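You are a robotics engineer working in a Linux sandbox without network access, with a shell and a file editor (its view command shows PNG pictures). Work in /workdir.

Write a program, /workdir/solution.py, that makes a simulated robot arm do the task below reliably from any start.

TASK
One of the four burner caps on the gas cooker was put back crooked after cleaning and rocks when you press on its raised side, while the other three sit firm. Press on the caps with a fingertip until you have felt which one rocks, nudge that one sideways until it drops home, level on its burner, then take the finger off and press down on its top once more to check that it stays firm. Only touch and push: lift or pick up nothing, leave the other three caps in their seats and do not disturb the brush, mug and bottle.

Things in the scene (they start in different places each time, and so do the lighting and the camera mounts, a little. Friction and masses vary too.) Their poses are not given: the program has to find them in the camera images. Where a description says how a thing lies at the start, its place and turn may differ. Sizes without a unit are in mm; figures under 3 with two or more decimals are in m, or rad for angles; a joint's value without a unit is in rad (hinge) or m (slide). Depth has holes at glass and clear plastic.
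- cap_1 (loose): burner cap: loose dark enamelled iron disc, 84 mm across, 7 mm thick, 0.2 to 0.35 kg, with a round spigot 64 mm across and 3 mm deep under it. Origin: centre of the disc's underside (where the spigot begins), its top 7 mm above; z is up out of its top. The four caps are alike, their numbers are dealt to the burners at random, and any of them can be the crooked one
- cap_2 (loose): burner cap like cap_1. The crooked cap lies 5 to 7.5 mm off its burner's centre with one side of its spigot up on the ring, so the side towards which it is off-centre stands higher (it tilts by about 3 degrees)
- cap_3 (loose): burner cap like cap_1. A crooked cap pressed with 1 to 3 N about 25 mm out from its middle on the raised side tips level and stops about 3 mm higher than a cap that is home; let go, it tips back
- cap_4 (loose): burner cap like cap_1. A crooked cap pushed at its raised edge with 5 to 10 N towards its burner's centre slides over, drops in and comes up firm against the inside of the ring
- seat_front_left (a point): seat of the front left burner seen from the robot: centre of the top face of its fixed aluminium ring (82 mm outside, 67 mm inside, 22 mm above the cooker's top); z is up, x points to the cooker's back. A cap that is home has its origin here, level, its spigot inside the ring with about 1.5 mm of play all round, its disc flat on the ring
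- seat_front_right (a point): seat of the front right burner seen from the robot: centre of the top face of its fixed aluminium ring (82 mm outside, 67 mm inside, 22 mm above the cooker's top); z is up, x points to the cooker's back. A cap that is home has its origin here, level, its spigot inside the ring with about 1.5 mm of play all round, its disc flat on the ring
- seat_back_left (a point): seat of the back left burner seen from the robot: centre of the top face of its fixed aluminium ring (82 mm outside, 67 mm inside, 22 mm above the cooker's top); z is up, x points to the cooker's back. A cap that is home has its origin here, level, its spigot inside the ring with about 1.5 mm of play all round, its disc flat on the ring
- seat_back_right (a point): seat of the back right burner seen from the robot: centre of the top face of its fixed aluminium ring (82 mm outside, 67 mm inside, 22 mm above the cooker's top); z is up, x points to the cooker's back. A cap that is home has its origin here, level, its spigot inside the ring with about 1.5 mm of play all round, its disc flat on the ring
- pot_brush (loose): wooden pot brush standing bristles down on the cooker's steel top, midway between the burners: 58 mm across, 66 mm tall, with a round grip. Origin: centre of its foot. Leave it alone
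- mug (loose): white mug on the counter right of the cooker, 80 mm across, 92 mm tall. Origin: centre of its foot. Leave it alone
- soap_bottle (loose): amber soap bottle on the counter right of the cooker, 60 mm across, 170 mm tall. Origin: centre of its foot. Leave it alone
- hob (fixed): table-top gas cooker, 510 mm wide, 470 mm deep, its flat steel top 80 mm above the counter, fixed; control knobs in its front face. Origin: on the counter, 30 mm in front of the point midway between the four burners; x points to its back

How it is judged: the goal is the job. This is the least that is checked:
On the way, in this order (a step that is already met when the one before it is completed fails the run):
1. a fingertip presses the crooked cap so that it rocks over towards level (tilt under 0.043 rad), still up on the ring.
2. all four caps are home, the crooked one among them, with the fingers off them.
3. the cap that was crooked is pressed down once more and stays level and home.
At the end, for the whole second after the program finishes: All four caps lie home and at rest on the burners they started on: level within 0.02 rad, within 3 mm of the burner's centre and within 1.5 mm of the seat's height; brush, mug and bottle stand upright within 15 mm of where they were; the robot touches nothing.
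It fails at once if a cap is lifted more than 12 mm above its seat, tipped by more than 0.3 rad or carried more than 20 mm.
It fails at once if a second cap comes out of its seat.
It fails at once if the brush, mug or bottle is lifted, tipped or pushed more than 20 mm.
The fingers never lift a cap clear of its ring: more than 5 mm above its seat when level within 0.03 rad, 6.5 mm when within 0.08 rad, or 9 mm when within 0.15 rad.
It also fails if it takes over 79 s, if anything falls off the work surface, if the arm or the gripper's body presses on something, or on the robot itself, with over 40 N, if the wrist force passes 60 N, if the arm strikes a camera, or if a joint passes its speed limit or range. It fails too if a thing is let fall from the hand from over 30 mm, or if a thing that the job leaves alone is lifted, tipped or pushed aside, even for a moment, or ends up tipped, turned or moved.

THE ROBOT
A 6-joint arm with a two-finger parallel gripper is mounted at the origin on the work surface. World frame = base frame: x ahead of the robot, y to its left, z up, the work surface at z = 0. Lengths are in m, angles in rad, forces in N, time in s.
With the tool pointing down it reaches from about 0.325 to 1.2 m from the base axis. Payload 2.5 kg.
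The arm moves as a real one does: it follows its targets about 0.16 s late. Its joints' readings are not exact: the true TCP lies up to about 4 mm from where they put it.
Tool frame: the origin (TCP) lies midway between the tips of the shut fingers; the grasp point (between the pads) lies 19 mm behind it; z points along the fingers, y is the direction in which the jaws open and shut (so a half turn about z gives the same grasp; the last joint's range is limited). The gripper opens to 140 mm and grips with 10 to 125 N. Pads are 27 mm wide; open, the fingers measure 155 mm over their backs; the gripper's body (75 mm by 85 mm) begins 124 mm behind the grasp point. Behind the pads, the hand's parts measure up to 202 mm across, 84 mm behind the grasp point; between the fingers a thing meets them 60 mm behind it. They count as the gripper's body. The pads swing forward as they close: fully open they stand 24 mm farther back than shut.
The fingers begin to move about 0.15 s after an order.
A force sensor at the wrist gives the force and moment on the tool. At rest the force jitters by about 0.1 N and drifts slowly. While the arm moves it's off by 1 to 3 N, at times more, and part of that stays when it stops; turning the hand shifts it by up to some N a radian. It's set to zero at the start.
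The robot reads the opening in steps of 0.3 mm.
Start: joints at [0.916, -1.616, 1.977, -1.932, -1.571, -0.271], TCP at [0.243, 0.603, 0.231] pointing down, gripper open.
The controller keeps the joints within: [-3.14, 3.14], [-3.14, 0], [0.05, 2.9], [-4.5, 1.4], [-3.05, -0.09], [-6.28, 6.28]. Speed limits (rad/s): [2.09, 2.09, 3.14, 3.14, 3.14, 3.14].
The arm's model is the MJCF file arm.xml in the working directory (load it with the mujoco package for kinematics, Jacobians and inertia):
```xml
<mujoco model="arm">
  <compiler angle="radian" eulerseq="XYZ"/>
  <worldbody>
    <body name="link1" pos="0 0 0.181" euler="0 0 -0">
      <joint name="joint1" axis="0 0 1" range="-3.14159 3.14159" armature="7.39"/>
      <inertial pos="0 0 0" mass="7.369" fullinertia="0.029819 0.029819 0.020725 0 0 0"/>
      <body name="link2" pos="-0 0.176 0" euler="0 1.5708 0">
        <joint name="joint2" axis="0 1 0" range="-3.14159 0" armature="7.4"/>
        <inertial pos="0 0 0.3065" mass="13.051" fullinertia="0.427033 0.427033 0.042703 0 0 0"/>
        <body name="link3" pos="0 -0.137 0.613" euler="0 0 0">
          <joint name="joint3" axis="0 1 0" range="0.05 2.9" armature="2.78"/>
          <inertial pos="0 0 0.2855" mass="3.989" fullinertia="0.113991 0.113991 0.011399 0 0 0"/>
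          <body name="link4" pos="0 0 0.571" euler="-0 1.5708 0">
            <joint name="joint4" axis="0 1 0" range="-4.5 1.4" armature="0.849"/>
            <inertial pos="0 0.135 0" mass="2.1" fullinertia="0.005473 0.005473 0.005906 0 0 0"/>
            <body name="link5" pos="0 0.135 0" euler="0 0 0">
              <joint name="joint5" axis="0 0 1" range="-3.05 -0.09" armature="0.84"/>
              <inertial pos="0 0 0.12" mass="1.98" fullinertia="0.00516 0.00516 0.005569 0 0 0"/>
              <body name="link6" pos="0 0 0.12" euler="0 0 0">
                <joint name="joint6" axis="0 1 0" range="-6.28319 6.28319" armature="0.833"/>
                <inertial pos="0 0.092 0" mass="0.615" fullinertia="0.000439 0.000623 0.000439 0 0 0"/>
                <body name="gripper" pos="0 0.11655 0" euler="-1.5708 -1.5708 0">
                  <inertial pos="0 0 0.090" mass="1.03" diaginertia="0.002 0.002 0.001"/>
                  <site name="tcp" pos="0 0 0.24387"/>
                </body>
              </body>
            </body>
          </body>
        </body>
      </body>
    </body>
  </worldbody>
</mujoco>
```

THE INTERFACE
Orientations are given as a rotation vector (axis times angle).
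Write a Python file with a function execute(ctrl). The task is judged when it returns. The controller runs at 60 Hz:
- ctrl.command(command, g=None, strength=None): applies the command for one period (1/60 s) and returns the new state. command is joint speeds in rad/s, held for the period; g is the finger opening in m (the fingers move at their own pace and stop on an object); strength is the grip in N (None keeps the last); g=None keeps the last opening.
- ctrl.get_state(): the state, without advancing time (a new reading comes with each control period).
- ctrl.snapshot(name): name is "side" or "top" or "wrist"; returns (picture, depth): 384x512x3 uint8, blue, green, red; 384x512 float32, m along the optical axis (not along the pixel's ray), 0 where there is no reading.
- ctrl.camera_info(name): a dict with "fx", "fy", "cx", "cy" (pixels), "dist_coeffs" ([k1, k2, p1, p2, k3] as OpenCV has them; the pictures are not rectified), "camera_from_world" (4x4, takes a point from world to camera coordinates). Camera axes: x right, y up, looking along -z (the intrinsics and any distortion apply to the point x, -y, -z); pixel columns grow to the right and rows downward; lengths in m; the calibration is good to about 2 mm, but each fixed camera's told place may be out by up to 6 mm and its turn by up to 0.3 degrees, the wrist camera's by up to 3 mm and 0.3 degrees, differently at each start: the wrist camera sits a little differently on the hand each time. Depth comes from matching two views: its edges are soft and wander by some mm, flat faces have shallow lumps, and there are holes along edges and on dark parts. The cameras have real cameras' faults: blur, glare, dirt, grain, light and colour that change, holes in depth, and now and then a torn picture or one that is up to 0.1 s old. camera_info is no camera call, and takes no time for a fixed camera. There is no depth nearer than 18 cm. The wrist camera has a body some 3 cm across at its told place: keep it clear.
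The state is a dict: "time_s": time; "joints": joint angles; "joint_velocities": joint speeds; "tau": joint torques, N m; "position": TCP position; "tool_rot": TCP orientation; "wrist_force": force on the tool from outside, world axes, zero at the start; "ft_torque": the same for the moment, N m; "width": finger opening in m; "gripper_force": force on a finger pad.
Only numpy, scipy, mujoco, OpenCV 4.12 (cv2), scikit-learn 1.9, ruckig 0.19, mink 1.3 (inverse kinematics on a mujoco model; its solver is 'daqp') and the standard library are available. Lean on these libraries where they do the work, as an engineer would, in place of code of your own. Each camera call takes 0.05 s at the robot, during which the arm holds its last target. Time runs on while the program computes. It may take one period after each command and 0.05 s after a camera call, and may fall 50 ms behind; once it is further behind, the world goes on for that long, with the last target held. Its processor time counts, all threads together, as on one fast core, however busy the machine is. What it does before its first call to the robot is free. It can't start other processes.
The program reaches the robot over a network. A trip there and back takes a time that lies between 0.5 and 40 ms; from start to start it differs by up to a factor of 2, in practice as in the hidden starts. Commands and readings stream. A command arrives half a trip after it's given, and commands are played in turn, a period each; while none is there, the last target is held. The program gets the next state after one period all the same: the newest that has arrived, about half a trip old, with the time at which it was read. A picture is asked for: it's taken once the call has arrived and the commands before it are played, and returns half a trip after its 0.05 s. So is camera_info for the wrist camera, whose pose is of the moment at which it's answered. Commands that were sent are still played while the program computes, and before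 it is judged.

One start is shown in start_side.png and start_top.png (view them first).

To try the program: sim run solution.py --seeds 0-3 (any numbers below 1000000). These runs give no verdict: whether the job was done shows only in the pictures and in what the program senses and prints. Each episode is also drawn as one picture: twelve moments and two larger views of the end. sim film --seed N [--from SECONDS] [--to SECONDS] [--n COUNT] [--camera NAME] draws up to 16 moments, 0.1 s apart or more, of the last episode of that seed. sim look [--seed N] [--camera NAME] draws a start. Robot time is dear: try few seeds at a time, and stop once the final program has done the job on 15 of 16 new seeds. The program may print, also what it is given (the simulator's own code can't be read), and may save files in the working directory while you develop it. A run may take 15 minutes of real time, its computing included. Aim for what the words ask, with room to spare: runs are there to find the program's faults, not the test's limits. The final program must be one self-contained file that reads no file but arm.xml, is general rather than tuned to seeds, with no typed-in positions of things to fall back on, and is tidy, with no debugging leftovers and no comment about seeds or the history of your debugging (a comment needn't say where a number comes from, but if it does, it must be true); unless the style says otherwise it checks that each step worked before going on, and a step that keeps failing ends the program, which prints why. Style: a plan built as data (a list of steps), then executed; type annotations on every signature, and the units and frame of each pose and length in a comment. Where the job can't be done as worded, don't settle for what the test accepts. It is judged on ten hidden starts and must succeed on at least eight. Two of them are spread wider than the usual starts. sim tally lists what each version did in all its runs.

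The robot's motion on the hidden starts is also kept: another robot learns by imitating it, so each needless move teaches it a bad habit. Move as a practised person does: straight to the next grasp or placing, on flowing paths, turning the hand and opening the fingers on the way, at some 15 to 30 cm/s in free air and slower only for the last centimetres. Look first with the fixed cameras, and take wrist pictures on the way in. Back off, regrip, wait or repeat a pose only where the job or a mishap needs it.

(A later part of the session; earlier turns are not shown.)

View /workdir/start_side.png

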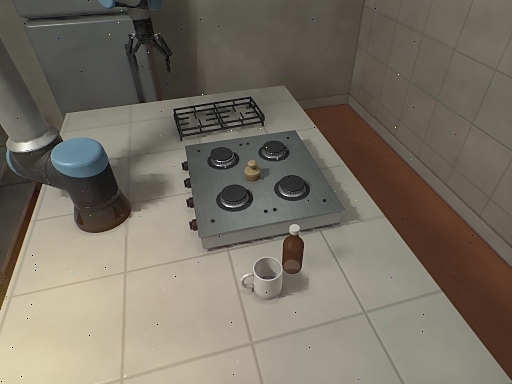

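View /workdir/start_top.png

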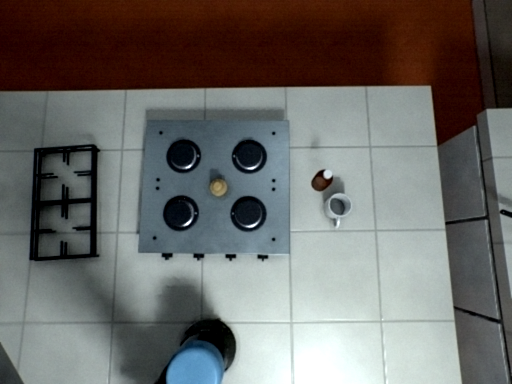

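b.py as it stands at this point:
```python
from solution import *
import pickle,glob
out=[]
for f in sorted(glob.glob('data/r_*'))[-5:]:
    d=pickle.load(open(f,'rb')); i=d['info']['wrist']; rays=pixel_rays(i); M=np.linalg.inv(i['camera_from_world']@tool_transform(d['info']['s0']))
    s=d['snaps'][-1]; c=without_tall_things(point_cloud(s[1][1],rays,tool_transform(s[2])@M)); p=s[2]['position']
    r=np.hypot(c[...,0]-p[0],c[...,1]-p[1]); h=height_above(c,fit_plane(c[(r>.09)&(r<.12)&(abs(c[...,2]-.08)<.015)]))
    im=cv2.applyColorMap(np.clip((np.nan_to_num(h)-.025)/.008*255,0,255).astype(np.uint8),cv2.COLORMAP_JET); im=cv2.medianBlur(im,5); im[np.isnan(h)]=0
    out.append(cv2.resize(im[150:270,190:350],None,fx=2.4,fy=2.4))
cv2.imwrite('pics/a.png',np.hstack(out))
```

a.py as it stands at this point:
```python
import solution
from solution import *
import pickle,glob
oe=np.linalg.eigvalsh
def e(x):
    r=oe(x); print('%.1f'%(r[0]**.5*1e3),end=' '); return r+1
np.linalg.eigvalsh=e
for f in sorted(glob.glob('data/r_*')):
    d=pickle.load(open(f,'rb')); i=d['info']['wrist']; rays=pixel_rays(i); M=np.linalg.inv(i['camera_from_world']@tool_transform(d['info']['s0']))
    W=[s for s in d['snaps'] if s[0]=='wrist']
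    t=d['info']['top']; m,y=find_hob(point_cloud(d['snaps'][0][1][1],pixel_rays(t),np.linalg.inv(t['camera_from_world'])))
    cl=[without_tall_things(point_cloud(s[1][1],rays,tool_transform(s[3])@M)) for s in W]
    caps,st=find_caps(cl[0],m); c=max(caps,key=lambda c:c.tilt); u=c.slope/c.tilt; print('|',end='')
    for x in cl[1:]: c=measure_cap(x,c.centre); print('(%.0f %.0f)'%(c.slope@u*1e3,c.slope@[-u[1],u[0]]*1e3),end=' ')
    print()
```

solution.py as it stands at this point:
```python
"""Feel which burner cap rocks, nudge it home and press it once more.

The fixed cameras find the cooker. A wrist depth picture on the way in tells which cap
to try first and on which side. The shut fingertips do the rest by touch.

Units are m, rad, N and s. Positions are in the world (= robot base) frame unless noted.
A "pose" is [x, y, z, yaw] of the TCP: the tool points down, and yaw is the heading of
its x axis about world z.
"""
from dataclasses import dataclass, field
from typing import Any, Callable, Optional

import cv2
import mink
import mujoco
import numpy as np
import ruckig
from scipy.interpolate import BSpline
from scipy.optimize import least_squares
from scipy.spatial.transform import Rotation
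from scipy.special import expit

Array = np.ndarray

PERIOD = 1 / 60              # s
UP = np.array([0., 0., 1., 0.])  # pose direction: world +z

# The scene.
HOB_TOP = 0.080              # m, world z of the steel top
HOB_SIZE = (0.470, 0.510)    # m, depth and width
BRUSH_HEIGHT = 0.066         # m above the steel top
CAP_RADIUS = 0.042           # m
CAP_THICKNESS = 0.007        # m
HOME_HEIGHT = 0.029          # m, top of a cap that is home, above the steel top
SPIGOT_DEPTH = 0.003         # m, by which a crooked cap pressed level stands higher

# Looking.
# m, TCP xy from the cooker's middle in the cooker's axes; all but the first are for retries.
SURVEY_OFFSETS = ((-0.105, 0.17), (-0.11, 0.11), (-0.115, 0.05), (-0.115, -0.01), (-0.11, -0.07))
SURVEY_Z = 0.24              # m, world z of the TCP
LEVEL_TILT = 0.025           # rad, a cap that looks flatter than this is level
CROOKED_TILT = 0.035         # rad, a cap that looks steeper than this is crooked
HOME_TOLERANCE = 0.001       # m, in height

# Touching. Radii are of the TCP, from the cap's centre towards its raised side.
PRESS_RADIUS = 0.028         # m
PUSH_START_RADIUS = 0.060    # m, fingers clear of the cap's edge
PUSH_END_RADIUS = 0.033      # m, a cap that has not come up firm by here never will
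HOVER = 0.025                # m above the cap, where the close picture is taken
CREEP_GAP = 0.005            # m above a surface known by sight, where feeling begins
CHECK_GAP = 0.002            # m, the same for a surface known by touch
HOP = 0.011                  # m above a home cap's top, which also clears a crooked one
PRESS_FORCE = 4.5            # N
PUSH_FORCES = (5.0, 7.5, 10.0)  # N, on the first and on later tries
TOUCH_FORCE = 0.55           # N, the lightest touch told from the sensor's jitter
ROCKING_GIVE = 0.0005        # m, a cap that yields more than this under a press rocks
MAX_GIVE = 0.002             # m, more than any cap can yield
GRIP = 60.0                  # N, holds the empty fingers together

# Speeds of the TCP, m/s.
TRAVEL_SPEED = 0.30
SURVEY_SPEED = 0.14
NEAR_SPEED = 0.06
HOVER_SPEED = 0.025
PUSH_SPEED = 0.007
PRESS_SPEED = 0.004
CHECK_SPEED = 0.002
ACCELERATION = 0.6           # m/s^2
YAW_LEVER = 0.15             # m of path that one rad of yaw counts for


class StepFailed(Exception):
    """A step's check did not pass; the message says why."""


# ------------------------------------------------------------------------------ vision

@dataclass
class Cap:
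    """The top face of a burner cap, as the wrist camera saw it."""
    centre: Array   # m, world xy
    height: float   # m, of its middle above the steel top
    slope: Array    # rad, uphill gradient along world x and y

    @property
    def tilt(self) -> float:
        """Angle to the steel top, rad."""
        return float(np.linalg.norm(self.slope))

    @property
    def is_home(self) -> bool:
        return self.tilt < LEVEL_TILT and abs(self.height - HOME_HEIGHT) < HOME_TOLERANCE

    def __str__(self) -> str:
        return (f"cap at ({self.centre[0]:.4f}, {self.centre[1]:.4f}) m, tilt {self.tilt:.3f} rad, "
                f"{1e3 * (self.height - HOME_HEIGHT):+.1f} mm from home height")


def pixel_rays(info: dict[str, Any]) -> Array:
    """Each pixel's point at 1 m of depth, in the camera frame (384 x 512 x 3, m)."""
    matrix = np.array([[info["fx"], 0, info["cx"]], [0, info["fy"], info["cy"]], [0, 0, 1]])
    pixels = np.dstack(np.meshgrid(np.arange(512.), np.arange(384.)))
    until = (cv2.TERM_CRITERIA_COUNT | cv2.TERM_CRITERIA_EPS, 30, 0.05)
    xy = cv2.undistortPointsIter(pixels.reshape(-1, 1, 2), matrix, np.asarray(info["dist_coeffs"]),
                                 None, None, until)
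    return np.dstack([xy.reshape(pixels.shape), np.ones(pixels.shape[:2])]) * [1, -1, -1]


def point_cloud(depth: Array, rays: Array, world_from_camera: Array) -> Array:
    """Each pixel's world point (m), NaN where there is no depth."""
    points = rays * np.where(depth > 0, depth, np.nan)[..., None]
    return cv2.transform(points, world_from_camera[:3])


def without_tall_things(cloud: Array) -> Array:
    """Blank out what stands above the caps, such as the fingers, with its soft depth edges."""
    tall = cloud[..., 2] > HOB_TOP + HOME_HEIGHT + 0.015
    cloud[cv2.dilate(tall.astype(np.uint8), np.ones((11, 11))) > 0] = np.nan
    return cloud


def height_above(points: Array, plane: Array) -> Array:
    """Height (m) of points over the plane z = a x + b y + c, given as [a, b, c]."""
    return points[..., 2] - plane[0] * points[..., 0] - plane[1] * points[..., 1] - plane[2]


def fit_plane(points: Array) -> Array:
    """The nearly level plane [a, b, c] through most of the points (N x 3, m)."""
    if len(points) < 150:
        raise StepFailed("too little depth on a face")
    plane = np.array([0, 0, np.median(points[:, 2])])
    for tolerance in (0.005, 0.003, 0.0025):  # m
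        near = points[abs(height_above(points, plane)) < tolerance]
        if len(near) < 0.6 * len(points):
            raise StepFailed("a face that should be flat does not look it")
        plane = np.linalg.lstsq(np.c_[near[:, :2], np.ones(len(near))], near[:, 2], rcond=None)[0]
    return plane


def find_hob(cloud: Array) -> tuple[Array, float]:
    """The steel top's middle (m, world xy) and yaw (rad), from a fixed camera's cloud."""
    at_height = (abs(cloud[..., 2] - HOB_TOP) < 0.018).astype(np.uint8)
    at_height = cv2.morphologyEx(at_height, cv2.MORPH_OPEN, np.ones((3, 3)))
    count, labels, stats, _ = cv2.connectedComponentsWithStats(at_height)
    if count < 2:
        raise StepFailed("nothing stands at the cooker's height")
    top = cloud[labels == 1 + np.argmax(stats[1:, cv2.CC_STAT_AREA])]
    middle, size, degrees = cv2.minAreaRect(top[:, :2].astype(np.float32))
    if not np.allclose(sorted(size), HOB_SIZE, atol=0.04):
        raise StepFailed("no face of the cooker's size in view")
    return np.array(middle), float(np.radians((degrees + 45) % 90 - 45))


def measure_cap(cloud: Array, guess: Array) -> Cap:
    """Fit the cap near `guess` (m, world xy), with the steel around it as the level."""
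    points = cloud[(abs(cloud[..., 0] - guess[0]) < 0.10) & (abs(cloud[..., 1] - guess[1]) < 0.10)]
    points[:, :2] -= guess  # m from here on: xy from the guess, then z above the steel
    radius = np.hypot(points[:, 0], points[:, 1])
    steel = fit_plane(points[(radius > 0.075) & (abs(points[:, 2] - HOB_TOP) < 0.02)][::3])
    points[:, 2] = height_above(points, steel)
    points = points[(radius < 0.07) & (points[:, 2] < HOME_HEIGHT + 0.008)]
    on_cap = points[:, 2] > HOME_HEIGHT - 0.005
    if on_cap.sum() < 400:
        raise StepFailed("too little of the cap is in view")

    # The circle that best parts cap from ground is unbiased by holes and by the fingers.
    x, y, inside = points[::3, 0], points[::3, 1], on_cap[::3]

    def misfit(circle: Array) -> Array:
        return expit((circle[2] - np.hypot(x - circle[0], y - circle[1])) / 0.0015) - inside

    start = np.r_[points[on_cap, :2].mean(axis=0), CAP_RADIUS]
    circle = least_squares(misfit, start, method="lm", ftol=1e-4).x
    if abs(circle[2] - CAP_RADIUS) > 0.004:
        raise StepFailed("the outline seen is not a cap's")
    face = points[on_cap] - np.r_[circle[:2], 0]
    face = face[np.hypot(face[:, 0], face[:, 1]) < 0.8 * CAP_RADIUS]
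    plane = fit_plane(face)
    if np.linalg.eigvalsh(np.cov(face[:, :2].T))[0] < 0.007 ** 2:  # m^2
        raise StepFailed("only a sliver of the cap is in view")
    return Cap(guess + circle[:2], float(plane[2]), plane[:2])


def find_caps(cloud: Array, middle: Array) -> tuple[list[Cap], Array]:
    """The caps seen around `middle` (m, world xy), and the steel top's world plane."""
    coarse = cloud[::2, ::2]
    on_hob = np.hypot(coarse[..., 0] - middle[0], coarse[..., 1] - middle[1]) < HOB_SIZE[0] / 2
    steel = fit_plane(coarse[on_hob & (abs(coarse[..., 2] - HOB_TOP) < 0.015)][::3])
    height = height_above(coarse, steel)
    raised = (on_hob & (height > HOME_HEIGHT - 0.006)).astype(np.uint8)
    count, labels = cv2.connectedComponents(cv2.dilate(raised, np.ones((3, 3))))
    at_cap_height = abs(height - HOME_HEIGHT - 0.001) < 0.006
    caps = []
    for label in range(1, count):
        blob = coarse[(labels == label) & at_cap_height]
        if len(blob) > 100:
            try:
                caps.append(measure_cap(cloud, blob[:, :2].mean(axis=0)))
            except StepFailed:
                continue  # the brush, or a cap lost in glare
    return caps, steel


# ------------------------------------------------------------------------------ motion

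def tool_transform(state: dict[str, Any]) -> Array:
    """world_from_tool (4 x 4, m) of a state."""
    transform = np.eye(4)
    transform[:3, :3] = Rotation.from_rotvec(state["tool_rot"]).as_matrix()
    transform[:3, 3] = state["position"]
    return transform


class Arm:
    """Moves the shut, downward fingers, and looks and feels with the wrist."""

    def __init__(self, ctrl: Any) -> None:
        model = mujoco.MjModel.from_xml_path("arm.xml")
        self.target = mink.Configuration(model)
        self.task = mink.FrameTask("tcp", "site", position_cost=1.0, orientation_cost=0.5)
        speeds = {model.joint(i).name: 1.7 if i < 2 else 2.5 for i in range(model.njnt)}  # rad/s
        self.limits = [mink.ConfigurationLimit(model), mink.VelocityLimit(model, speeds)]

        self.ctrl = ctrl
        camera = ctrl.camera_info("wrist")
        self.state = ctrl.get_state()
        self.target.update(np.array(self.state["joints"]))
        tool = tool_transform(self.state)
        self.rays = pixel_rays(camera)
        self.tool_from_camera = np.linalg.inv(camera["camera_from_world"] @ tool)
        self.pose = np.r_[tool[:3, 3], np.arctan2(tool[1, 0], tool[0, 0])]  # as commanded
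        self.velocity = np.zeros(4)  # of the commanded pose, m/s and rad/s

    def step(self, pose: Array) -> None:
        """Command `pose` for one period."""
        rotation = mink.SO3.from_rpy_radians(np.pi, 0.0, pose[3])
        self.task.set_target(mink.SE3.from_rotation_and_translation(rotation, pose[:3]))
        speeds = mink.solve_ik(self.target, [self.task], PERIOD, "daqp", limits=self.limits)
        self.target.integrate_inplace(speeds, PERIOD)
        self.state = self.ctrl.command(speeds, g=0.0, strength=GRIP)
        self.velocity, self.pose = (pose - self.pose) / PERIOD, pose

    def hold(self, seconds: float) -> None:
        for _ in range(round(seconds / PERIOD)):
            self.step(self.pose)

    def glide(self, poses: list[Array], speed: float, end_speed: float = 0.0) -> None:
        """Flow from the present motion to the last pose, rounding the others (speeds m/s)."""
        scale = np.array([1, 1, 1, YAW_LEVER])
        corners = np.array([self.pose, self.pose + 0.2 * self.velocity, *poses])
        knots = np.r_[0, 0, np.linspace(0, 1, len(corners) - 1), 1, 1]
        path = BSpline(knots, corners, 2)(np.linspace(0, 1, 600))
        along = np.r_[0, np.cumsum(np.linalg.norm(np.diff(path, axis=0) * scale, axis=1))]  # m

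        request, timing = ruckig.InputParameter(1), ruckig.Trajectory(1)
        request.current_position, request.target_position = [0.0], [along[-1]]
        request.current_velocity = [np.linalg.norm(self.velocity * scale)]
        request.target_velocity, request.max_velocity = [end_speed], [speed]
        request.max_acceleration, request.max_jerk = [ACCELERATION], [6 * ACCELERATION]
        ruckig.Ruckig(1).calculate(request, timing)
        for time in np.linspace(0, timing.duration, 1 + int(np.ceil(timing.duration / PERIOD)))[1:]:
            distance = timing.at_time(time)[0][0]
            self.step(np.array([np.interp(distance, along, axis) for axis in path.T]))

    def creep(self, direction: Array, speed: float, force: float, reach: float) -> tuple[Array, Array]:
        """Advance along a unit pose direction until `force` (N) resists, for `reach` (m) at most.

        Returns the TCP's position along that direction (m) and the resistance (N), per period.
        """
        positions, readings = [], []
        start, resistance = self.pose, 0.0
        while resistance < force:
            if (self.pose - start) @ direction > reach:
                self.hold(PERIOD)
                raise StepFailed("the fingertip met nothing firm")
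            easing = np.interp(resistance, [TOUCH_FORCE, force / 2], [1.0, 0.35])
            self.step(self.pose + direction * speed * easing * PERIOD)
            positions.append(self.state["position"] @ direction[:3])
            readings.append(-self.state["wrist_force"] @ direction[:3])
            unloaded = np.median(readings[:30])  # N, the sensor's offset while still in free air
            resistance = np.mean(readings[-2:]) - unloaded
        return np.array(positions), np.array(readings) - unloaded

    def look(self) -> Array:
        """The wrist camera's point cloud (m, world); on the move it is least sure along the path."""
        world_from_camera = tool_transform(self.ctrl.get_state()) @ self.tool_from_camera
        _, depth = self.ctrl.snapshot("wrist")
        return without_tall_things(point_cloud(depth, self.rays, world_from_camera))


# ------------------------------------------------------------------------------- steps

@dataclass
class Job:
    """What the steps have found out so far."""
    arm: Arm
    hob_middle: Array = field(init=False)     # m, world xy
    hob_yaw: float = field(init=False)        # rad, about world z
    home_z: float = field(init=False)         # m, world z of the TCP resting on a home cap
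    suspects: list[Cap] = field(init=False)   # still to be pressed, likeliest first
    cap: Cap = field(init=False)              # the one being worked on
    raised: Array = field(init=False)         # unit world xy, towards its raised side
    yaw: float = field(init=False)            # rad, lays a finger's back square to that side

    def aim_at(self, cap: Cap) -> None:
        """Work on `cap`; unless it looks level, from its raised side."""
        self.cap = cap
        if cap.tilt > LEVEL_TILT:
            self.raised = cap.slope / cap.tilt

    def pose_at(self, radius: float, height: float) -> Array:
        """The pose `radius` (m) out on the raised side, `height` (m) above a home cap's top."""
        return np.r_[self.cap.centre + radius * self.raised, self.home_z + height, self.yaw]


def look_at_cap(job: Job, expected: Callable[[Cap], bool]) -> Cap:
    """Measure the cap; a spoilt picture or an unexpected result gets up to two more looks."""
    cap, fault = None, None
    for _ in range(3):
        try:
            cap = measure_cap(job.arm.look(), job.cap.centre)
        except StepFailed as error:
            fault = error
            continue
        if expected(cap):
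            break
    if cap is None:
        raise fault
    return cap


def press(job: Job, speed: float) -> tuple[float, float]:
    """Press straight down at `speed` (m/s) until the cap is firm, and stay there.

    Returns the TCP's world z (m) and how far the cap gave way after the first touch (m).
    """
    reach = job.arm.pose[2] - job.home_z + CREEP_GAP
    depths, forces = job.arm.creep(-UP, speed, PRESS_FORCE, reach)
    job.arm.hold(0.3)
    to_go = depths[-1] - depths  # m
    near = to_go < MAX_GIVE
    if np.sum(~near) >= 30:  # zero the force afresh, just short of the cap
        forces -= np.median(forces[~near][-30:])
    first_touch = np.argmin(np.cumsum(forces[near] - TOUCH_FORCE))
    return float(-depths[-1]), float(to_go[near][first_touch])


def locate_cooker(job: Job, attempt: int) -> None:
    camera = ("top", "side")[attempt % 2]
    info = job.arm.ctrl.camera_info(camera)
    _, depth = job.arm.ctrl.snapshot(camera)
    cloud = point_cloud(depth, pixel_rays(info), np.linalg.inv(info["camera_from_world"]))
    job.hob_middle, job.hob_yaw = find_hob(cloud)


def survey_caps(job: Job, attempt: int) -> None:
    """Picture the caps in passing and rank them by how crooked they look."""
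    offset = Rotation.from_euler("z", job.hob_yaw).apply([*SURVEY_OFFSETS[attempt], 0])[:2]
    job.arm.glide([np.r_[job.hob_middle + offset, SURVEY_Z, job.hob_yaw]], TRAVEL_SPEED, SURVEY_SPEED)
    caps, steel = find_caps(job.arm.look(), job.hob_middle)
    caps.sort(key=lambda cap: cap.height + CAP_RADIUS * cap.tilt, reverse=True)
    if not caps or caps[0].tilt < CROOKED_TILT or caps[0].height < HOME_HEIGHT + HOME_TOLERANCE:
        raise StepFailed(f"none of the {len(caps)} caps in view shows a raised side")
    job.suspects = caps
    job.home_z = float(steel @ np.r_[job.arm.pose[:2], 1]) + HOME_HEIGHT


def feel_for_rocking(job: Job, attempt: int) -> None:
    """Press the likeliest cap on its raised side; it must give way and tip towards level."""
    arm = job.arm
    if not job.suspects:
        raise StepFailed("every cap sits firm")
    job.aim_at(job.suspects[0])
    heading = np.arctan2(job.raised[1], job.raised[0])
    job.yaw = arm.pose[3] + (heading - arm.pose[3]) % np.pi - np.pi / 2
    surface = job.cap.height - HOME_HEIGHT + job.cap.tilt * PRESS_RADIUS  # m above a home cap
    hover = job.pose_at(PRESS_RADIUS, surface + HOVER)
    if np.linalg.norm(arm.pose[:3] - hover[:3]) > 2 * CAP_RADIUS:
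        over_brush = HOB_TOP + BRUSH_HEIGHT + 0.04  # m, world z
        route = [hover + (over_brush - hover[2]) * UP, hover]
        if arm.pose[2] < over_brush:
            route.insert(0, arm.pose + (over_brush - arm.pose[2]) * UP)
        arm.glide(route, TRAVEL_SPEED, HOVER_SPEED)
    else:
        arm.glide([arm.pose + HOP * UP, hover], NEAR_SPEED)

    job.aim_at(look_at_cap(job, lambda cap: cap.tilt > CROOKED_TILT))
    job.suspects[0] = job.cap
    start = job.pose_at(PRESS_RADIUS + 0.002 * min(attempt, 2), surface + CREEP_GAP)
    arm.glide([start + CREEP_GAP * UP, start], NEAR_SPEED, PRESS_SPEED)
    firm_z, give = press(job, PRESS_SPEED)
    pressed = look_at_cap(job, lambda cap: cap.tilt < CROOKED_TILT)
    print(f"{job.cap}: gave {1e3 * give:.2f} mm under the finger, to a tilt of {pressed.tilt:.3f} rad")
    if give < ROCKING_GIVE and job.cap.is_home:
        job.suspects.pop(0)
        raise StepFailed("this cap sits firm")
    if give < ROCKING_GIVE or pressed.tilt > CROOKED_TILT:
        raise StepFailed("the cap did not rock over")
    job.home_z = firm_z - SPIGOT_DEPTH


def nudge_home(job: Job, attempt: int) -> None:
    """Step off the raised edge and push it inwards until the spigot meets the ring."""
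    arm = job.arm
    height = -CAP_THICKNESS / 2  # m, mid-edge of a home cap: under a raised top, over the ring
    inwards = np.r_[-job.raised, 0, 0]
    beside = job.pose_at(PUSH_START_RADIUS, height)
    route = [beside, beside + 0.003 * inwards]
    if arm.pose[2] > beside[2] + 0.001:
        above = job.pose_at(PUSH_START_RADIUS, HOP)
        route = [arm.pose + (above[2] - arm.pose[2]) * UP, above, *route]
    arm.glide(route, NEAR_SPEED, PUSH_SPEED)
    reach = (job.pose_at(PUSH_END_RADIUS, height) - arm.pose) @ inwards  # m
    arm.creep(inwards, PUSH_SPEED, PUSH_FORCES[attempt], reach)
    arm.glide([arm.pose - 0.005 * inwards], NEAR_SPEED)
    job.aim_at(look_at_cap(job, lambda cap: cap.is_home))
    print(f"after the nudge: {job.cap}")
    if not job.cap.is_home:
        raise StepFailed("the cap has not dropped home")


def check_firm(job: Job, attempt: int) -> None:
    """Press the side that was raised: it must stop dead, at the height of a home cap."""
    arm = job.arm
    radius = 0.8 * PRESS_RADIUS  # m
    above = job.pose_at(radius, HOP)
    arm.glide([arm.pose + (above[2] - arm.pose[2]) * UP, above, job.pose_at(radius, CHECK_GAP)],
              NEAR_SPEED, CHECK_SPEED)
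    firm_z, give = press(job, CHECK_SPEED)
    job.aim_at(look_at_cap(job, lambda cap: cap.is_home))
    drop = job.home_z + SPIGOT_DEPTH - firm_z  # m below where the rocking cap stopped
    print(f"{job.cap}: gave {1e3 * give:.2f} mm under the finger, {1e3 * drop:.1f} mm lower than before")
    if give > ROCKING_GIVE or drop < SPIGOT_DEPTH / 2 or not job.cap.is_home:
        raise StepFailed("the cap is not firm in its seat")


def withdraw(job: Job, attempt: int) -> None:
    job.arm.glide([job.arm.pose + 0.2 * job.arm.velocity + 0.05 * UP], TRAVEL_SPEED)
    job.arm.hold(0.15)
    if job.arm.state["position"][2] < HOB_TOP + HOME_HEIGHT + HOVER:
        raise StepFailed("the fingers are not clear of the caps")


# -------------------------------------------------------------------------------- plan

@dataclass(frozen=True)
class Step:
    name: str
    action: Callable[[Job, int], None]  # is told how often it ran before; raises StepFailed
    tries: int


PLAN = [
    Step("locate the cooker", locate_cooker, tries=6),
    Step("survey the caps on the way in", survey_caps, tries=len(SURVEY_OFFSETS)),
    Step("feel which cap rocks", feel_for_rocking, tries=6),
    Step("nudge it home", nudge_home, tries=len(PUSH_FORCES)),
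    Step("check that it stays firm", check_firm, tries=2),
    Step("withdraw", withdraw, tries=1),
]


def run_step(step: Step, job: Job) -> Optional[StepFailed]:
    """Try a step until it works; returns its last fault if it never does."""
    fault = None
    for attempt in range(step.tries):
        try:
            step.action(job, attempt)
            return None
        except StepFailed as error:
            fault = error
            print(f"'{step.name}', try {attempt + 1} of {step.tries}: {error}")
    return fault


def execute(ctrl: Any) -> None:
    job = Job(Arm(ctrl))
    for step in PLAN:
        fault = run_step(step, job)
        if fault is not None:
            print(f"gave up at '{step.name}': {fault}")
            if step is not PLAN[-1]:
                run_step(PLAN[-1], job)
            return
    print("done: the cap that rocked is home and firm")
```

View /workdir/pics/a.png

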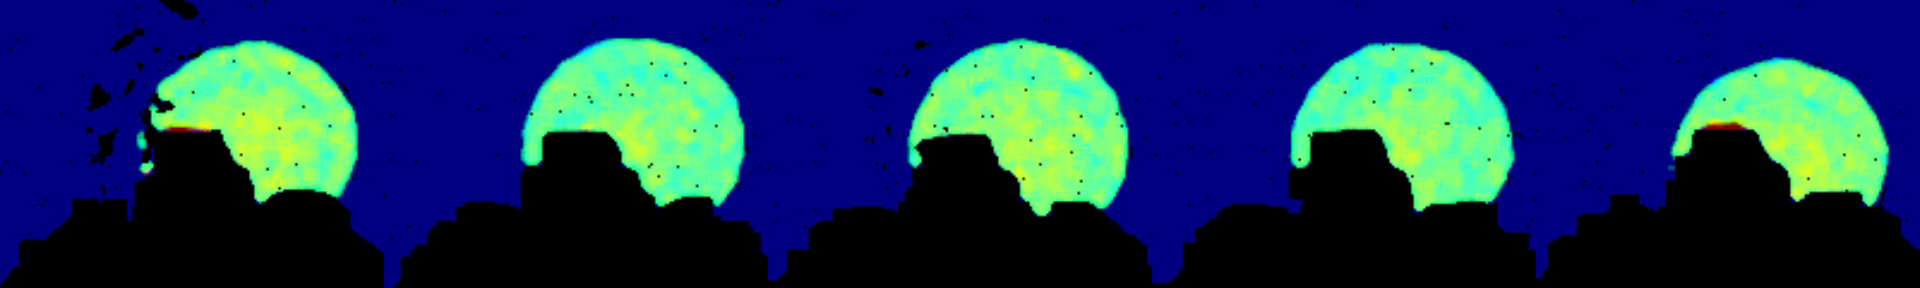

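```bash
cd /workdir; python - <<'E'
s=open('solution.py').read()
def rep(a,b):
    global s
    assert s.count(a)==1,a
    s=s.replace(a,b)
rep('np.ones((11, 11))','np.ones((15, 11))')
rep('< 0.8 * CAP_RADIUS]','< 0.87 * CAP_RADIUS]')
rep('CREEP_GAP = 0.005            # m above a surface known by sight, where feeling begins','CREEP_GAP = 0.0045           # m above a surface not yet touched, where feeling begins')
rep('''-> tuple[list[Cap], Array]:
    """The caps seen around `middle` (m, world xy), and the steel top's world plane."""''','''-> list[Cap]:
    """The caps seen around `middle` (m, world xy)."""''')
rep('    return caps, steel\n','    return caps\n')
rep('    caps, steel = find_caps(','    caps = find_caps(')
rep('    job.home_z = float(steel @ np.r_[job.arm.pose[:2], 1]) + HOME_HEIGHT\n','')
rep('''    home_z: float = field(init=False)         # m, world z of the TCP resting on a home cap
''','''    home_z: float = HOB_TOP + HOME_HEIGHT     # m, world z of a home cap's top; refined by touch
''')
rep('job.home_z + CREEP_GAP\n','job.home_z + CAP_THICKNESS  # m\n')
open('solution.py','w').write(s)
E
sed -i 's/caps,st=find_caps/caps=find_caps/' a.py w.py; python a.py; cat solution.py rec_tail.py > rec.py; sim run rec.py --seeds 102
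```

```text
18.1 17.6 18.2 17.9 |14.1 (59 -4) 12.2 (4 -4) 16.0 (1 -1) 11.6 (3 -6) 
18.2 17.7 18.2 17.8 |15.6 (56 1) 11.3 (10 -5) 14.8 (1 -3) 10.6 (5 -7) 
18.1 17.5 18.2 17.8 |16.3 (57 1) 11.1 (13 -5) 14.7 (1 -1) 11.0 (3 -5) 
18.2 17.8 18.3 18.0 |15.0 (57 1) 11.7 (7 -5) 15.2 (1 -1) 11.3 (5 -7) 
18.0 17.8 18.2 17.8 |10.5 (64 -7) 11.7 (14 -6) 15.9 (1 -1) 11.0 (6 -8) 
17.9 17.6 18.1 17.6 |15.6 (58 9) 10.8 (7 -7) 13.4 (0 -4) 10.3 (6 -4) 10.5 (4 -8) 
18.2 17.6 18.2 18.0 |14.2 (58 10) 12.1 (17 9) 15.1 (1 2) 11.4 (6 7) 
17.8 17.3 18.2 17.9 |12.4 (54 -9) 9.7 (10 11) 9.6 (11 10) 9.3 (8 10) 11.6 (60 -9) 11.4 (6 2) 13.8 (2 3) 10.9 (4 8) 
18.1 17.8 18.2 17.8 |13.3 (56 8) 11.7 (9 7) 14.8 (0 1) 11.3 (0 4) 
18.2 17.5 18.2 17.4 |13.6 (57 4) 11.5 (8 7) 15.0 (0 2) 11.7 (3 8) 
18.1 17.6 18.2 17.8 |17.1 (54 5) 12.2 (59 9) 11.1 (7 6) 15.0 (54 6) 15.1 (55 6) 15.1 (55 7) 14.5 (0 4) 11.2 (1 7) 
18.2 17.5 18.2 17.4 |12.2 (61 1) 10.4 (7 10) 11.3 (63 -1) 11.1 (7 10) 11.7 (63 -1) 11.4 (9 8) 11.9 (60 -5) 10.9 (7 8) 11.9 (51 -16) 9.3 (9 11) 10.9 (4 6) 9.0 (6 11) 
seed 102: ran (15.52 s)
  peaks (forces smoothed over 0.04 s; joint_speed as a share of its limit): {'wrist_N': 8.46, 'joint_speed': 0.29}
  printed:
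    cap at (0.4848, -0.0630) m, tilt 0.058 rad, +2.4 mm from home height: gave 1.31 mm under the finger, to a tilt of 0.013 rad
    after the nudge: cap at (0.4850, -0.0704) m, tilt 0.008 rad, +0.2 mm from home height
    cap at (0.4853, -0.0703) m, tilt 0.009 rad, +0.2 mm from home height: gave 0.06 mm under the finger, 3.0 mm lower than before
    done: the cap that rocked is home and firm
    data/r_215647366.pkl
seed 102 drawn, picture: /workdir/pics/film_31_102.png
1 run
```

```bash
cd /workdir; sim run solution.py --seeds 200-207 | tee final_a.txt
```

```text
seed 200: ran (15.41 s)
  peaks (forces smoothed over 0.04 s; joint_speed as a share of its limit): {'wrist_N': 8.96, 'joint_speed': 0.33}
  printed:
    cap at (0.4379, -0.0991) m, tilt 0.062 rad, +2.5 mm from home height: gave 1.37 mm under the finger, to a tilt of 0.009 rad
    after the nudge: cap at (0.4394, -0.1057) m, tilt 0.004 rad, +0.2 mm from home height
    cap at (0.4389, -0.1058) m, tilt 0.008 rad, +0.2 mm from home height: gave 0.07 mm under the finger, 3.0 mm lower than before
    done: the cap that rocked is home and firm
seed 201: ran (15.85 s)
  peaks (forces smoothed over 0.04 s; joint_speed as a share of its limit): {'wrist_N': 8.29, 'joint_speed': 0.39}
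  printed:
    cap at (0.6259, -0.1035) m, tilt 0.057 rad, +2.0 mm from home height: gave 1.12 mm under the finger, to a tilt of 0.010 rad
    after the nudge: cap at (0.6204, -0.1006) m, tilt 0.001 rad, -0.1 mm from home height
    cap at (0.6205, -0.1010) m, tilt 0.007 rad, -0.0 mm from home height: gave 0.07 mm under the finger, 2.9 mm lower than before
    done: the cap that rocked is home and firm
seed 202: ran (15.27 s)
  peaks (forces smoothed over 0.04 s; joint_speed as a share of its limit): {'wrist_N': 8.51, 'joint_speed': 0.4}
  printed:
    cap at (0.4826, 0.0404) m, tilt 0.057 rad, +2.3 mm from home height: gave 1.23 mm under the finger, to a tilt of 0.010 rad
    after the nudge: cap at (0.4793, 0.0353) m, tilt 0.002 rad, +0.1 mm from home height
    cap at (0.4795, 0.0352) m, tilt 0.009 rad, +0.2 mm from home height: gave 0.09 mm under the finger, 2.9 mm lower than before
    done: the cap that rocked is home and firm
seed 203: ran (15.9 s)
  peaks (forces smoothed over 0.04 s; joint_speed as a share of its limit): {'wrist_N': 7.56, 'joint_speed': 0.25}
  printed:
    cap at (0.6567, -0.0509) m, tilt 0.062 rad, +2.2 mm from home height: gave 1.35 mm under the finger, to a tilt of 0.008 rad
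    after the nudge: cap at (0.6533, -0.0576) m, tilt 0.006 rad, -0.0 mm from home height
    cap at (0.6542, -0.0581) m, tilt 0.010 rad, +0.0 mm from home height: gave 0.09 mm under the finger, 3.0 mm lower than before
    done: the cap that rocked is home and firm
seed 204: ran (15.33 s)
  peaks (forces smoothed over 0.04 s; joint_speed as a share of its limit): {'wrist_N': 8.64, 'joint_speed': 0.29}
  printed:
    cap at (0.4818, -0.0855) m, tilt 0.062 rad, +2.5 mm from home height: gave 1.28 mm under the finger, to a tilt of 0.010 rad
    after the nudge: cap at (0.4867, -0.0799) m, tilt 0.002 rad, +0.1 mm from home height
    cap at (0.4861, -0.0798) m, tilt 0.008 rad, +0.2 mm from home height: gave 0.06 mm under the finger, 3.0 mm lower than before
    done: the cap that rocked is home and firm
seed 205: ran (16.05 s)
  peaks (forces smoothed over 0.04 s; joint_speed as a share of its limit): {'wrist_N': 8.17, 'joint_speed': 0.33}
  printed:
    cap at (0.6396, -0.1960) m, tilt 0.055 rad, +2.0 mm from home height: gave 0.86 mm under the finger, to a tilt of 0.020 rad
    after the nudge: cap at (0.6423, -0.2008) m, tilt 0.002 rad, -0.1 mm from home height
    cap at (0.6425, -0.2006) m, tilt 0.009 rad, -0.0 mm from home height: gave 0.05 mm under the finger, 3.2 mm lower than before
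    done: the cap that rocked is home and firm
seed 206: ran (15.53 s)
  peaks (forces smoothed over 0.04 s; joint_speed as a share of its limit): {'wrist_N': 7.87, 'joint_speed': 0.26}
  printed:
    cap at (0.7006, 0.1229) m, tilt 0.063 rad, +2.5 mm from home height: gave 1.37 mm under the finger, to a tilt of 0.009 rad
    after the nudge: cap at (0.7049, 0.1289) m, tilt 0.003 rad, +0.1 mm from home height
    cap at (0.7049, 0.1288) m, tilt 0.006 rad, +0.2 mm from home height: gave 0.08 mm under the finger, 3.0 mm lower than before
    done: the cap that rocked is home and firm
seed 207: ran (15.5 s)
  peaks (forces smoothed over 0.04 s; joint_speed as a share of its limit): {'wrist_N': 9.01, 'joint_speed': 0.56}
  printed:
    cap at (0.4735, 0.0601) m, tilt 0.056 rad, +2.2 mm from home height: gave 1.20 mm under the finger, to a tilt of 0.008 rad
    after the nudge: cap at (0.4676, 0.0586) m, tilt 0.002 rad, -0.0 mm from home height
    cap at (0.4682, 0.0589) m, tilt 0.009 rad, +0.1 mm from home height: gave 0.07 mm under the finger, 2.9 mm lower than before
    done: the cap that rocked is home and firm
seed 200 drawn, picture: /workdir/pics/film_39_200.png
seed 201 drawn, picture: /workdir/pics/film_39_201.png
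seed 202 drawn, picture: /workdir/pics/film_39_202.png
seed 203 drawn, picture: /workdir/pics/film_39_203.png
seed 204 drawn, picture: /workdir/pics/film_39_204.png
seed 205 drawn, picture: /workdir/pics/film_39_205.png
seed 206 drawn, picture: /workdir/pics/film_39_206.png
seed 207 drawn, picture: /workdir/pics/film_39_207.png
8 run
```

```bash
cd /workdir; sim run solution.py --seeds 208-215 | tee final_b.txt; sim tally
```

View /workdir/pics/film_39_205.png

View /workdir/pics/film_39_201.png

```text
seed 208: ran (14.94 s)
  peaks (forces smoothed over 0.04 s; joint_speed as a share of its limit): {'wrist_N': 9.08, 'joint_speed': 0.45}
  printed:
    cap at (0.5028, 0.0774) m, tilt 0.057 rad, +2.0 mm from home height: gave 1.21 mm under the finger, to a tilt of 0.006 rad
    after the nudge: cap at (0.4979, 0.0730) m, tilt 0.004 rad, -0.2 mm from home height
    cap at (0.4988, 0.0723) m, tilt 0.005 rad, -0.2 mm from home height: gave 0.08 mm under the finger, 2.9 mm lower than before
    done: the cap that rocked is home and firm
seed 209: ran (15.77 s, 0.05 s of it while the program computed)
  peaks (forces smoothed over 0.04 s; joint_speed as a share of its limit): {'wrist_N': 8.64, 'joint_speed': 0.26}
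  printed:
    cap at (0.4478, -0.0493) m, tilt 0.059 rad, +2.2 mm from home height: gave 1.31 mm under the finger, to a tilt of 0.011 rad
    after the nudge: cap at (0.4408, -0.0487) m, tilt 0.005 rad, +0.0 mm from home height
    cap at (0.4409, -0.0501) m, tilt 0.008 rad, +0.1 mm from home height: gave 0.09 mm under the finger, 2.9 mm lower than before
    done: the cap that rocked is home and firm
seed 210: ran (16.28 s, 0.05 s of it while the program computed)
  peaks (forces smoothed over 0.04 s; joint_speed as a share of its limit): {'wrist_N': 7.23, 'joint_speed': 0.31}
  printed:
    cap at (0.6712, -0.1794) m, tilt 0.058 rad, +2.3 mm from home height: gave 1.19 mm under the finger, to a tilt of 0.012 rad
    after the nudge: cap at (0.6753, -0.1750) m, tilt 0.001 rad, +0.1 mm from home height
    cap at (0.6755, -0.1759) m, tilt 0.006 rad, +0.2 mm from home height: gave 0.09 mm under the finger, 3.1 mm lower than before
    done: the cap that rocked is home and firm
seed 211: ran (15.68 s, 0.05 s of it while the program computed)
  peaks (forces smoothed over 0.04 s; joint_speed as a share of its limit): {'wrist_N': 10.86, 'joint_speed': 0.64}
  printed:
    cap at (0.4241, 0.0320) m, tilt 0.061 rad, +2.4 mm from home height: gave 1.31 mm under the finger, to a tilt of 0.012 rad
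    after the nudge: cap at (0.4314, 0.0306) m, tilt 0.002 rad, +0.1 mm from home height
    cap at (0.4308, 0.0311) m, tilt 0.011 rad, +0.2 mm from home height: gave 0.06 mm under the finger, 3.0 mm lower than before
    done: the cap that rocked is home and firm
seed 212: ran (15.54 s)
  peaks (forces smoothed over 0.04 s; joint_speed as a share of its limit): {'wrist_N': 10.27, 'joint_speed': 0.63}
  printed:
    cap at (0.4283, -0.0238) m, tilt 0.061 rad, +2.4 mm from home height: gave 1.34 mm under the finger, to a tilt of 0.009 rad
    after the nudge: cap at (0.4339, -0.0250) m, tilt 0.002 rad, +0.1 mm from home height
    cap at (0.4340, -0.0247) m, tilt 0.007 rad, +0.2 mm from home height: gave 0.05 mm under the finger, 3.0 mm lower than before
    done: the cap that rocked is home and firm
seed 213: ran (14.88 s)
  peaks (forces smoothed over 0.04 s; joint_speed as a share of its limit): {'wrist_N': 9.89, 'joint_speed': 0.57}
  printed:
    cap at (0.4746, 0.2096) m, tilt 0.060 rad, +2.4 mm from home height: gave 1.25 mm under the finger, to a tilt of 0.011 rad
    after the nudge: cap at (0.4798, 0.2058) m, tilt 0.001 rad, +0.1 mm from home height
    cap at (0.4796, 0.2062) m, tilt 0.009 rad, +0.2 mm from home height: gave 0.06 mm under the finger, 3.0 mm lower than before
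    done: the cap that rocked is home and firm
seed 214: ran (15.27 s)
  peaks (forces smoothed over 0.04 s; joint_speed as a share of its limit): {'wrist_N': 8.69, 'joint_speed': 0.54}
  printed:
    cap at (0.4384, 0.0762) m, tilt 0.061 rad, +2.5 mm from home height: gave 1.30 mm under the finger, to a tilt of 0.010 rad
    after the nudge: cap at (0.4330, 0.0727) m, tilt 0.002 rad, +0.1 mm from home height
    cap at (0.4337, 0.0709) m, tilt 0.005 rad, +0.2 mm from home height: gave 0.08 mm under the finger, 2.9 mm lower than before
    done: the cap that rocked is home and firm
seed 215: ran (15.02 s)
  peaks (forces smoothed over 0.04 s; joint_speed as a share of its limit): {'wrist_N': 8.06, 'joint_speed': 0.35}
  printed:
    cap at (0.4373, 0.0663) m, tilt 0.057 rad, +2.4 mm from home height: gave 1.26 mm under the finger, to a tilt of 0.015 rad
    after the nudge: cap at (0.4341, 0.0600) m, tilt 0.004 rad, +0.2 mm from home height
    cap at (0.4347, 0.0601) m, tilt 0.008 rad, +0.2 mm from home height: gave 0.06 mm under the finger, 2.9 mm lower than before
    done: the cap that rocked is home and firm
seed 208 drawn, picture: /workdir/pics/film_47_208.png
seed 209 drawn, picture: /workdir/pics/film_47_209.png
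seed 210 drawn, picture: /workdir/pics/film_47_210.png
seed 211 drawn, picture: /workdir/pics/film_47_211.png
seed 212 drawn, picture: /workdir/pics/film_47_212.png
seed 213 drawn, picture: /workdir/pics/film_47_213.png
seed 214 drawn, picture: /workdir/pics/film_47_214.png
seed 215 drawn, picture: /workdir/pics/film_47_215.png
8 run
version 1, probe0.py: 4 runs, on seeds 0-3; peak wrist force 0 N, highest fall 0 mm, largest shift of a thing to be left alone 0 mm
version 2, probe1.py: 4 runs, on seeds 0-3; peak wrist force 3 N, highest fall 0 mm, largest shift of a thing to be left alone 0 mm
version 3, probe2.py: 2 runs, on seeds 0-1; peak wrist force 11 N, highest fall 0 mm, largest shift of a thing to be left alone 7 mm
version 4, rec.py: 4 runs, on seeds 0-3; peak wrist force 18 N, highest fall 0 mm, largest shift of a thing to be left alone 9 mm
version 5, rec.py: 6 runs, on seeds 4-9; peak wrist force 11 N, highest fall 0 mm, largest shift of a thing to be left alone 8 mm
version 6, fault.py: 1 runs, on seeds 9; peak wrist force 9 N, highest fall 0 mm, largest shift of a thing to be left alone 8 mm
version 7, solution.py: 8 runs, on seeds 100-107; peak wrist force 11 N, highest fall 0 mm, largest shift of a thing to be left alone 9 mm
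version 8, rec.py: 1 runs, on seeds 102; peak wrist force 11 N, highest fall 0 mm, largest shift of a thing to be left alone 9 mm
version 9, rec.py: 1 runs, on seeds 102; peak wrist force 8 N, highest fall 0 mm, largest shift of a thing to be left alone 9 mm
version 10, solution.py as it stands: 16 runs, on seeds 200-215; peak wrist force 11 N, highest fall 0 mm, largest shift of a thing to be left alone 9 mm
```

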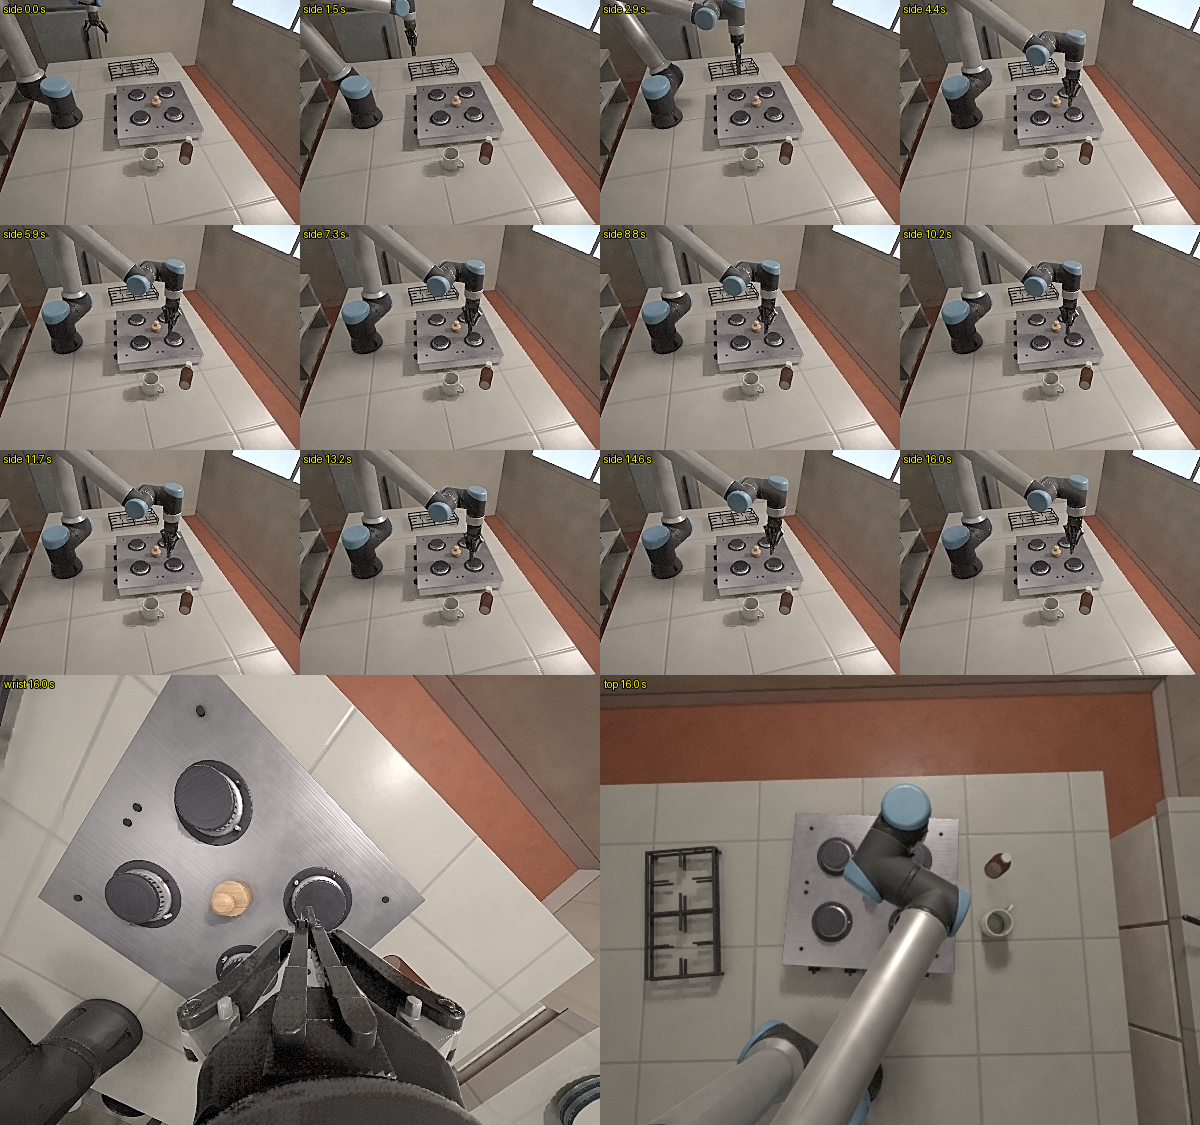

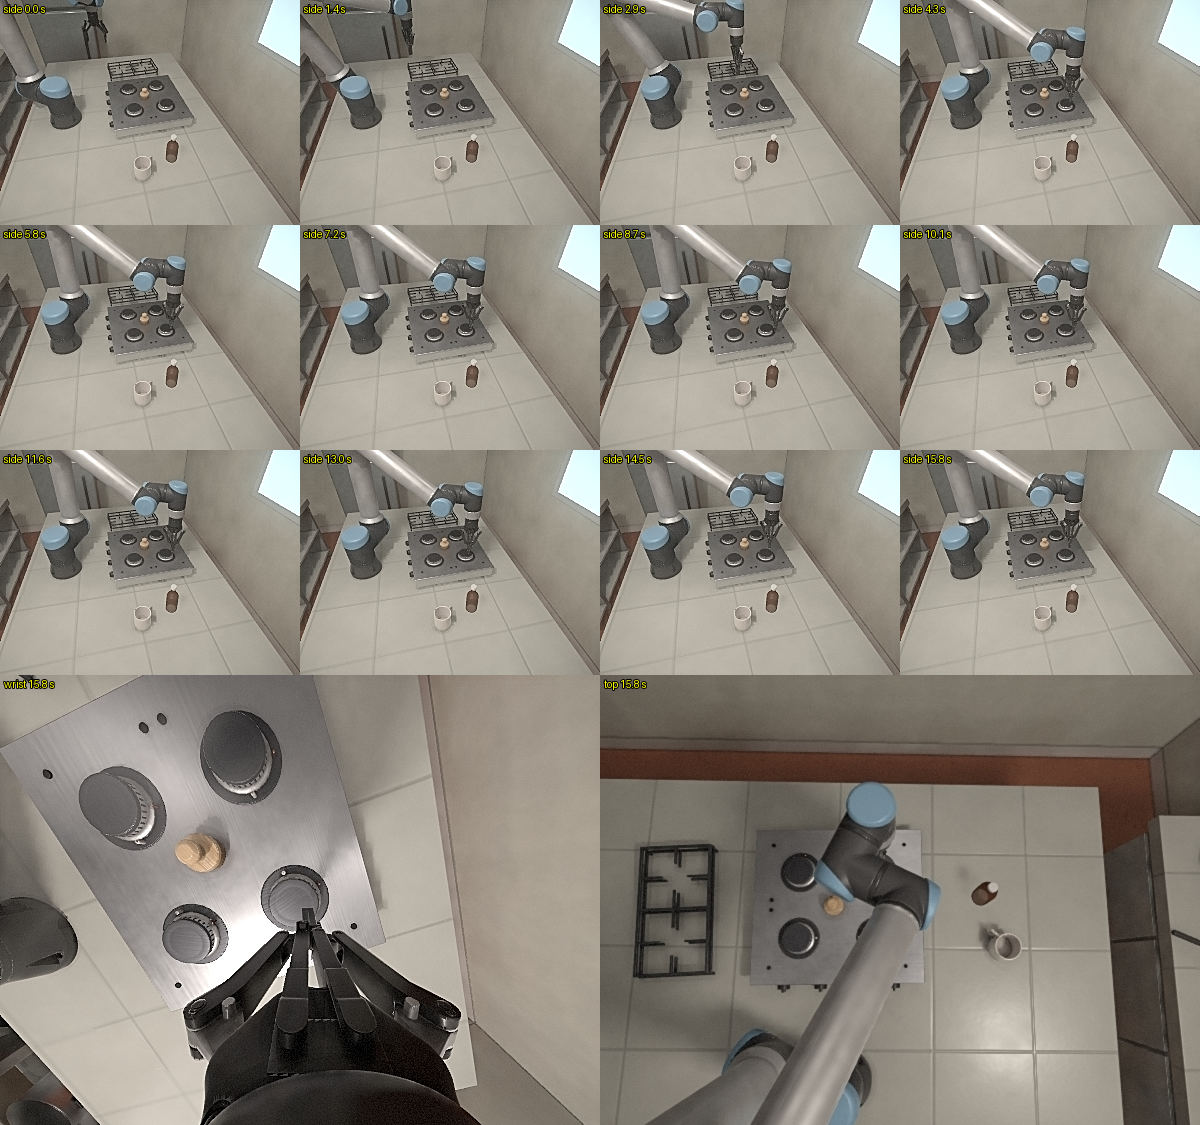

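```bash
cd /workdir; cat > b.py <<'E'
from solution import *
import pickle,glob
np.set_printoptions(precision=1,suppress=True,linewidth=200)
for f in sorted(glob.glob('data/r_*')):
    d=pickle.load(open(f,'rb')); i=d['info']['wrist']; rays=pixel_rays(i); M=np.linalg.inv(i['camera_from_world']@tool_transform(d['info']['s0']))
    W=[s for s in d['snaps'] if s[0]=='wrist']
    t=d['info']['top']; top=point_cloud(d['snaps'][0][1][1],pixel_rays(t),np.linalg.inv(t['camera_from_world'])); m,y=find_hob(top)
    raw=[point_cloud(s[1][1],rays,tool_transform(s[2])@M) for s in W]; cl=[without_tall_things(c.copy()) for c in raw]
    k=next(j for j,s in enumerate(W) if s[2]['position'][2]<.115)
    def brush(c):
        Q=c[(np.hypot(c[...,0]-m[0],c[...,1]-m[1])<.06)&(c[...,2]>.132)&(c[...,2]<.155)]; return Q[:,:2].mean(0) if len(Q)>300 else np.full(2,np.nan)
    caps=sorted(find_caps(cl[0],m),key=lambda c:-c.tilt); a=find_caps(cl[k],m); b=find_caps(cl[-1],m); sh={True:[],False:[]}
    for c in a:
        e=min(np.linalg.norm(c.centre-x.centre) for x in b)
        if e<.05: sh[bool(np.linalg.norm(c.centre-caps[0].centre)<.05)].append(e*1e3)
    P=d['log'][:,1:4]
    gap=lambda c,r,z: np.hypot(np.maximum(np.linalg.norm(P[:,:2]-c,axis=1)-r-.016,0),np.maximum(P[:,2]-z,0)).min()*1e3
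    Q=top[(top[...,2]>.06)&(top[...,1]<m[1]-.30)&(top[...,1]>m[1]-.6)&(abs(top[...,0]-m[0])<.3)]
    print(f[7:-4],'worked cap',np.array(sh[True]),'others',np.array(sh[False]),'brush %.1f'%(np.linalg.norm(brush(raw[k])-brush(raw[-1]))*1e3),
      '| tip gap: brush %.0f other caps %.0f mug/bottle(xy) %.0f'%(gap(brush(raw[0]),.029,.146),min(gap(c.centre,.042,.109) for c in caps[1:]),np.linalg.norm(P[:,None,:2]-Q[None,:,:2],axis=2).min()*1e3))
E
python b.py; mkdir -p dev; mv a.py b.py c.py v.py w.py util.py base.py probe*.py rec*.py fault.py final_*.txt data dev/; ls; grep -n -i "seed\|pickle\|debug" solution.py; sim tally | tail -1
```

```text
188442147 worked cap [6.7] others [0.9 0.2] brush nan | tip gap: brush 81 other caps 118 mug/bottle(xy) 525
188442345 worked cap [5.6] others [1.2 0.3] brush nan | tip gap: brush 78 other caps 114 mug/bottle(xy) 191
188442598 worked cap [4.9] others [0.1 0.9] brush 0.4 | tip gap: brush 55 other caps 118 mug/bottle(xy) 253
188443425 worked cap [5.6] others [0.4 0.6] brush 0.2 | tip gap: brush 27 other caps 93 mug/bottle(xy) 393
188673636 worked cap [5.1] others [0.5 0.4] brush 2.0 | tip gap: brush 62 other caps 82 mug/bottle(xy) 568
188674645 worked cap [5.7] others [0.7 0.8] brush 0.2 | tip gap: brush 33 other caps 87 mug/bottle(xy) 465
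188674885 worked cap [5.4] others [0.3] brush nan | tip gap: brush 83 other caps 110 mug/bottle(xy) 337
188681741 worked cap [5.8] others [] brush nan | tip gap: brush 52 other caps 117 mug/bottle(xy) 299
188698377 worked cap [6.2] others [0.9 0.5] brush 1.7 | tip gap: brush 95 other caps 143 mug/bottle(xy) 577
188699111 worked cap [5.7] others [0.5 0.7] brush 0.5 | tip gap: brush 51 other caps 106 mug/bottle(xy) 367
214231771 worked cap [6.4] others [0.4 0.7] brush 1.2 | tip gap: brush 105 other caps 148 mug/bottle(xy) 575
215567868 worked cap [6.2] others [0.2 1.1] brush 0.8 | tip gap: brush 56 other caps 106 mug/bottle(xy) 334
215647366 worked cap [6.3] others [1.4 0.1] brush 2.4 | tip gap: brush 67 other caps 106 mug/bottle(xy) 334
arm.xml
dev
pics
solution.py
start_side.png
start_top.png
version 10, solution.py as it stands: 16 runs, on seeds 200-215; peak wrist force 11 N, highest fall 0 mm, largest shift of a thing to be left alone 9 mm
```

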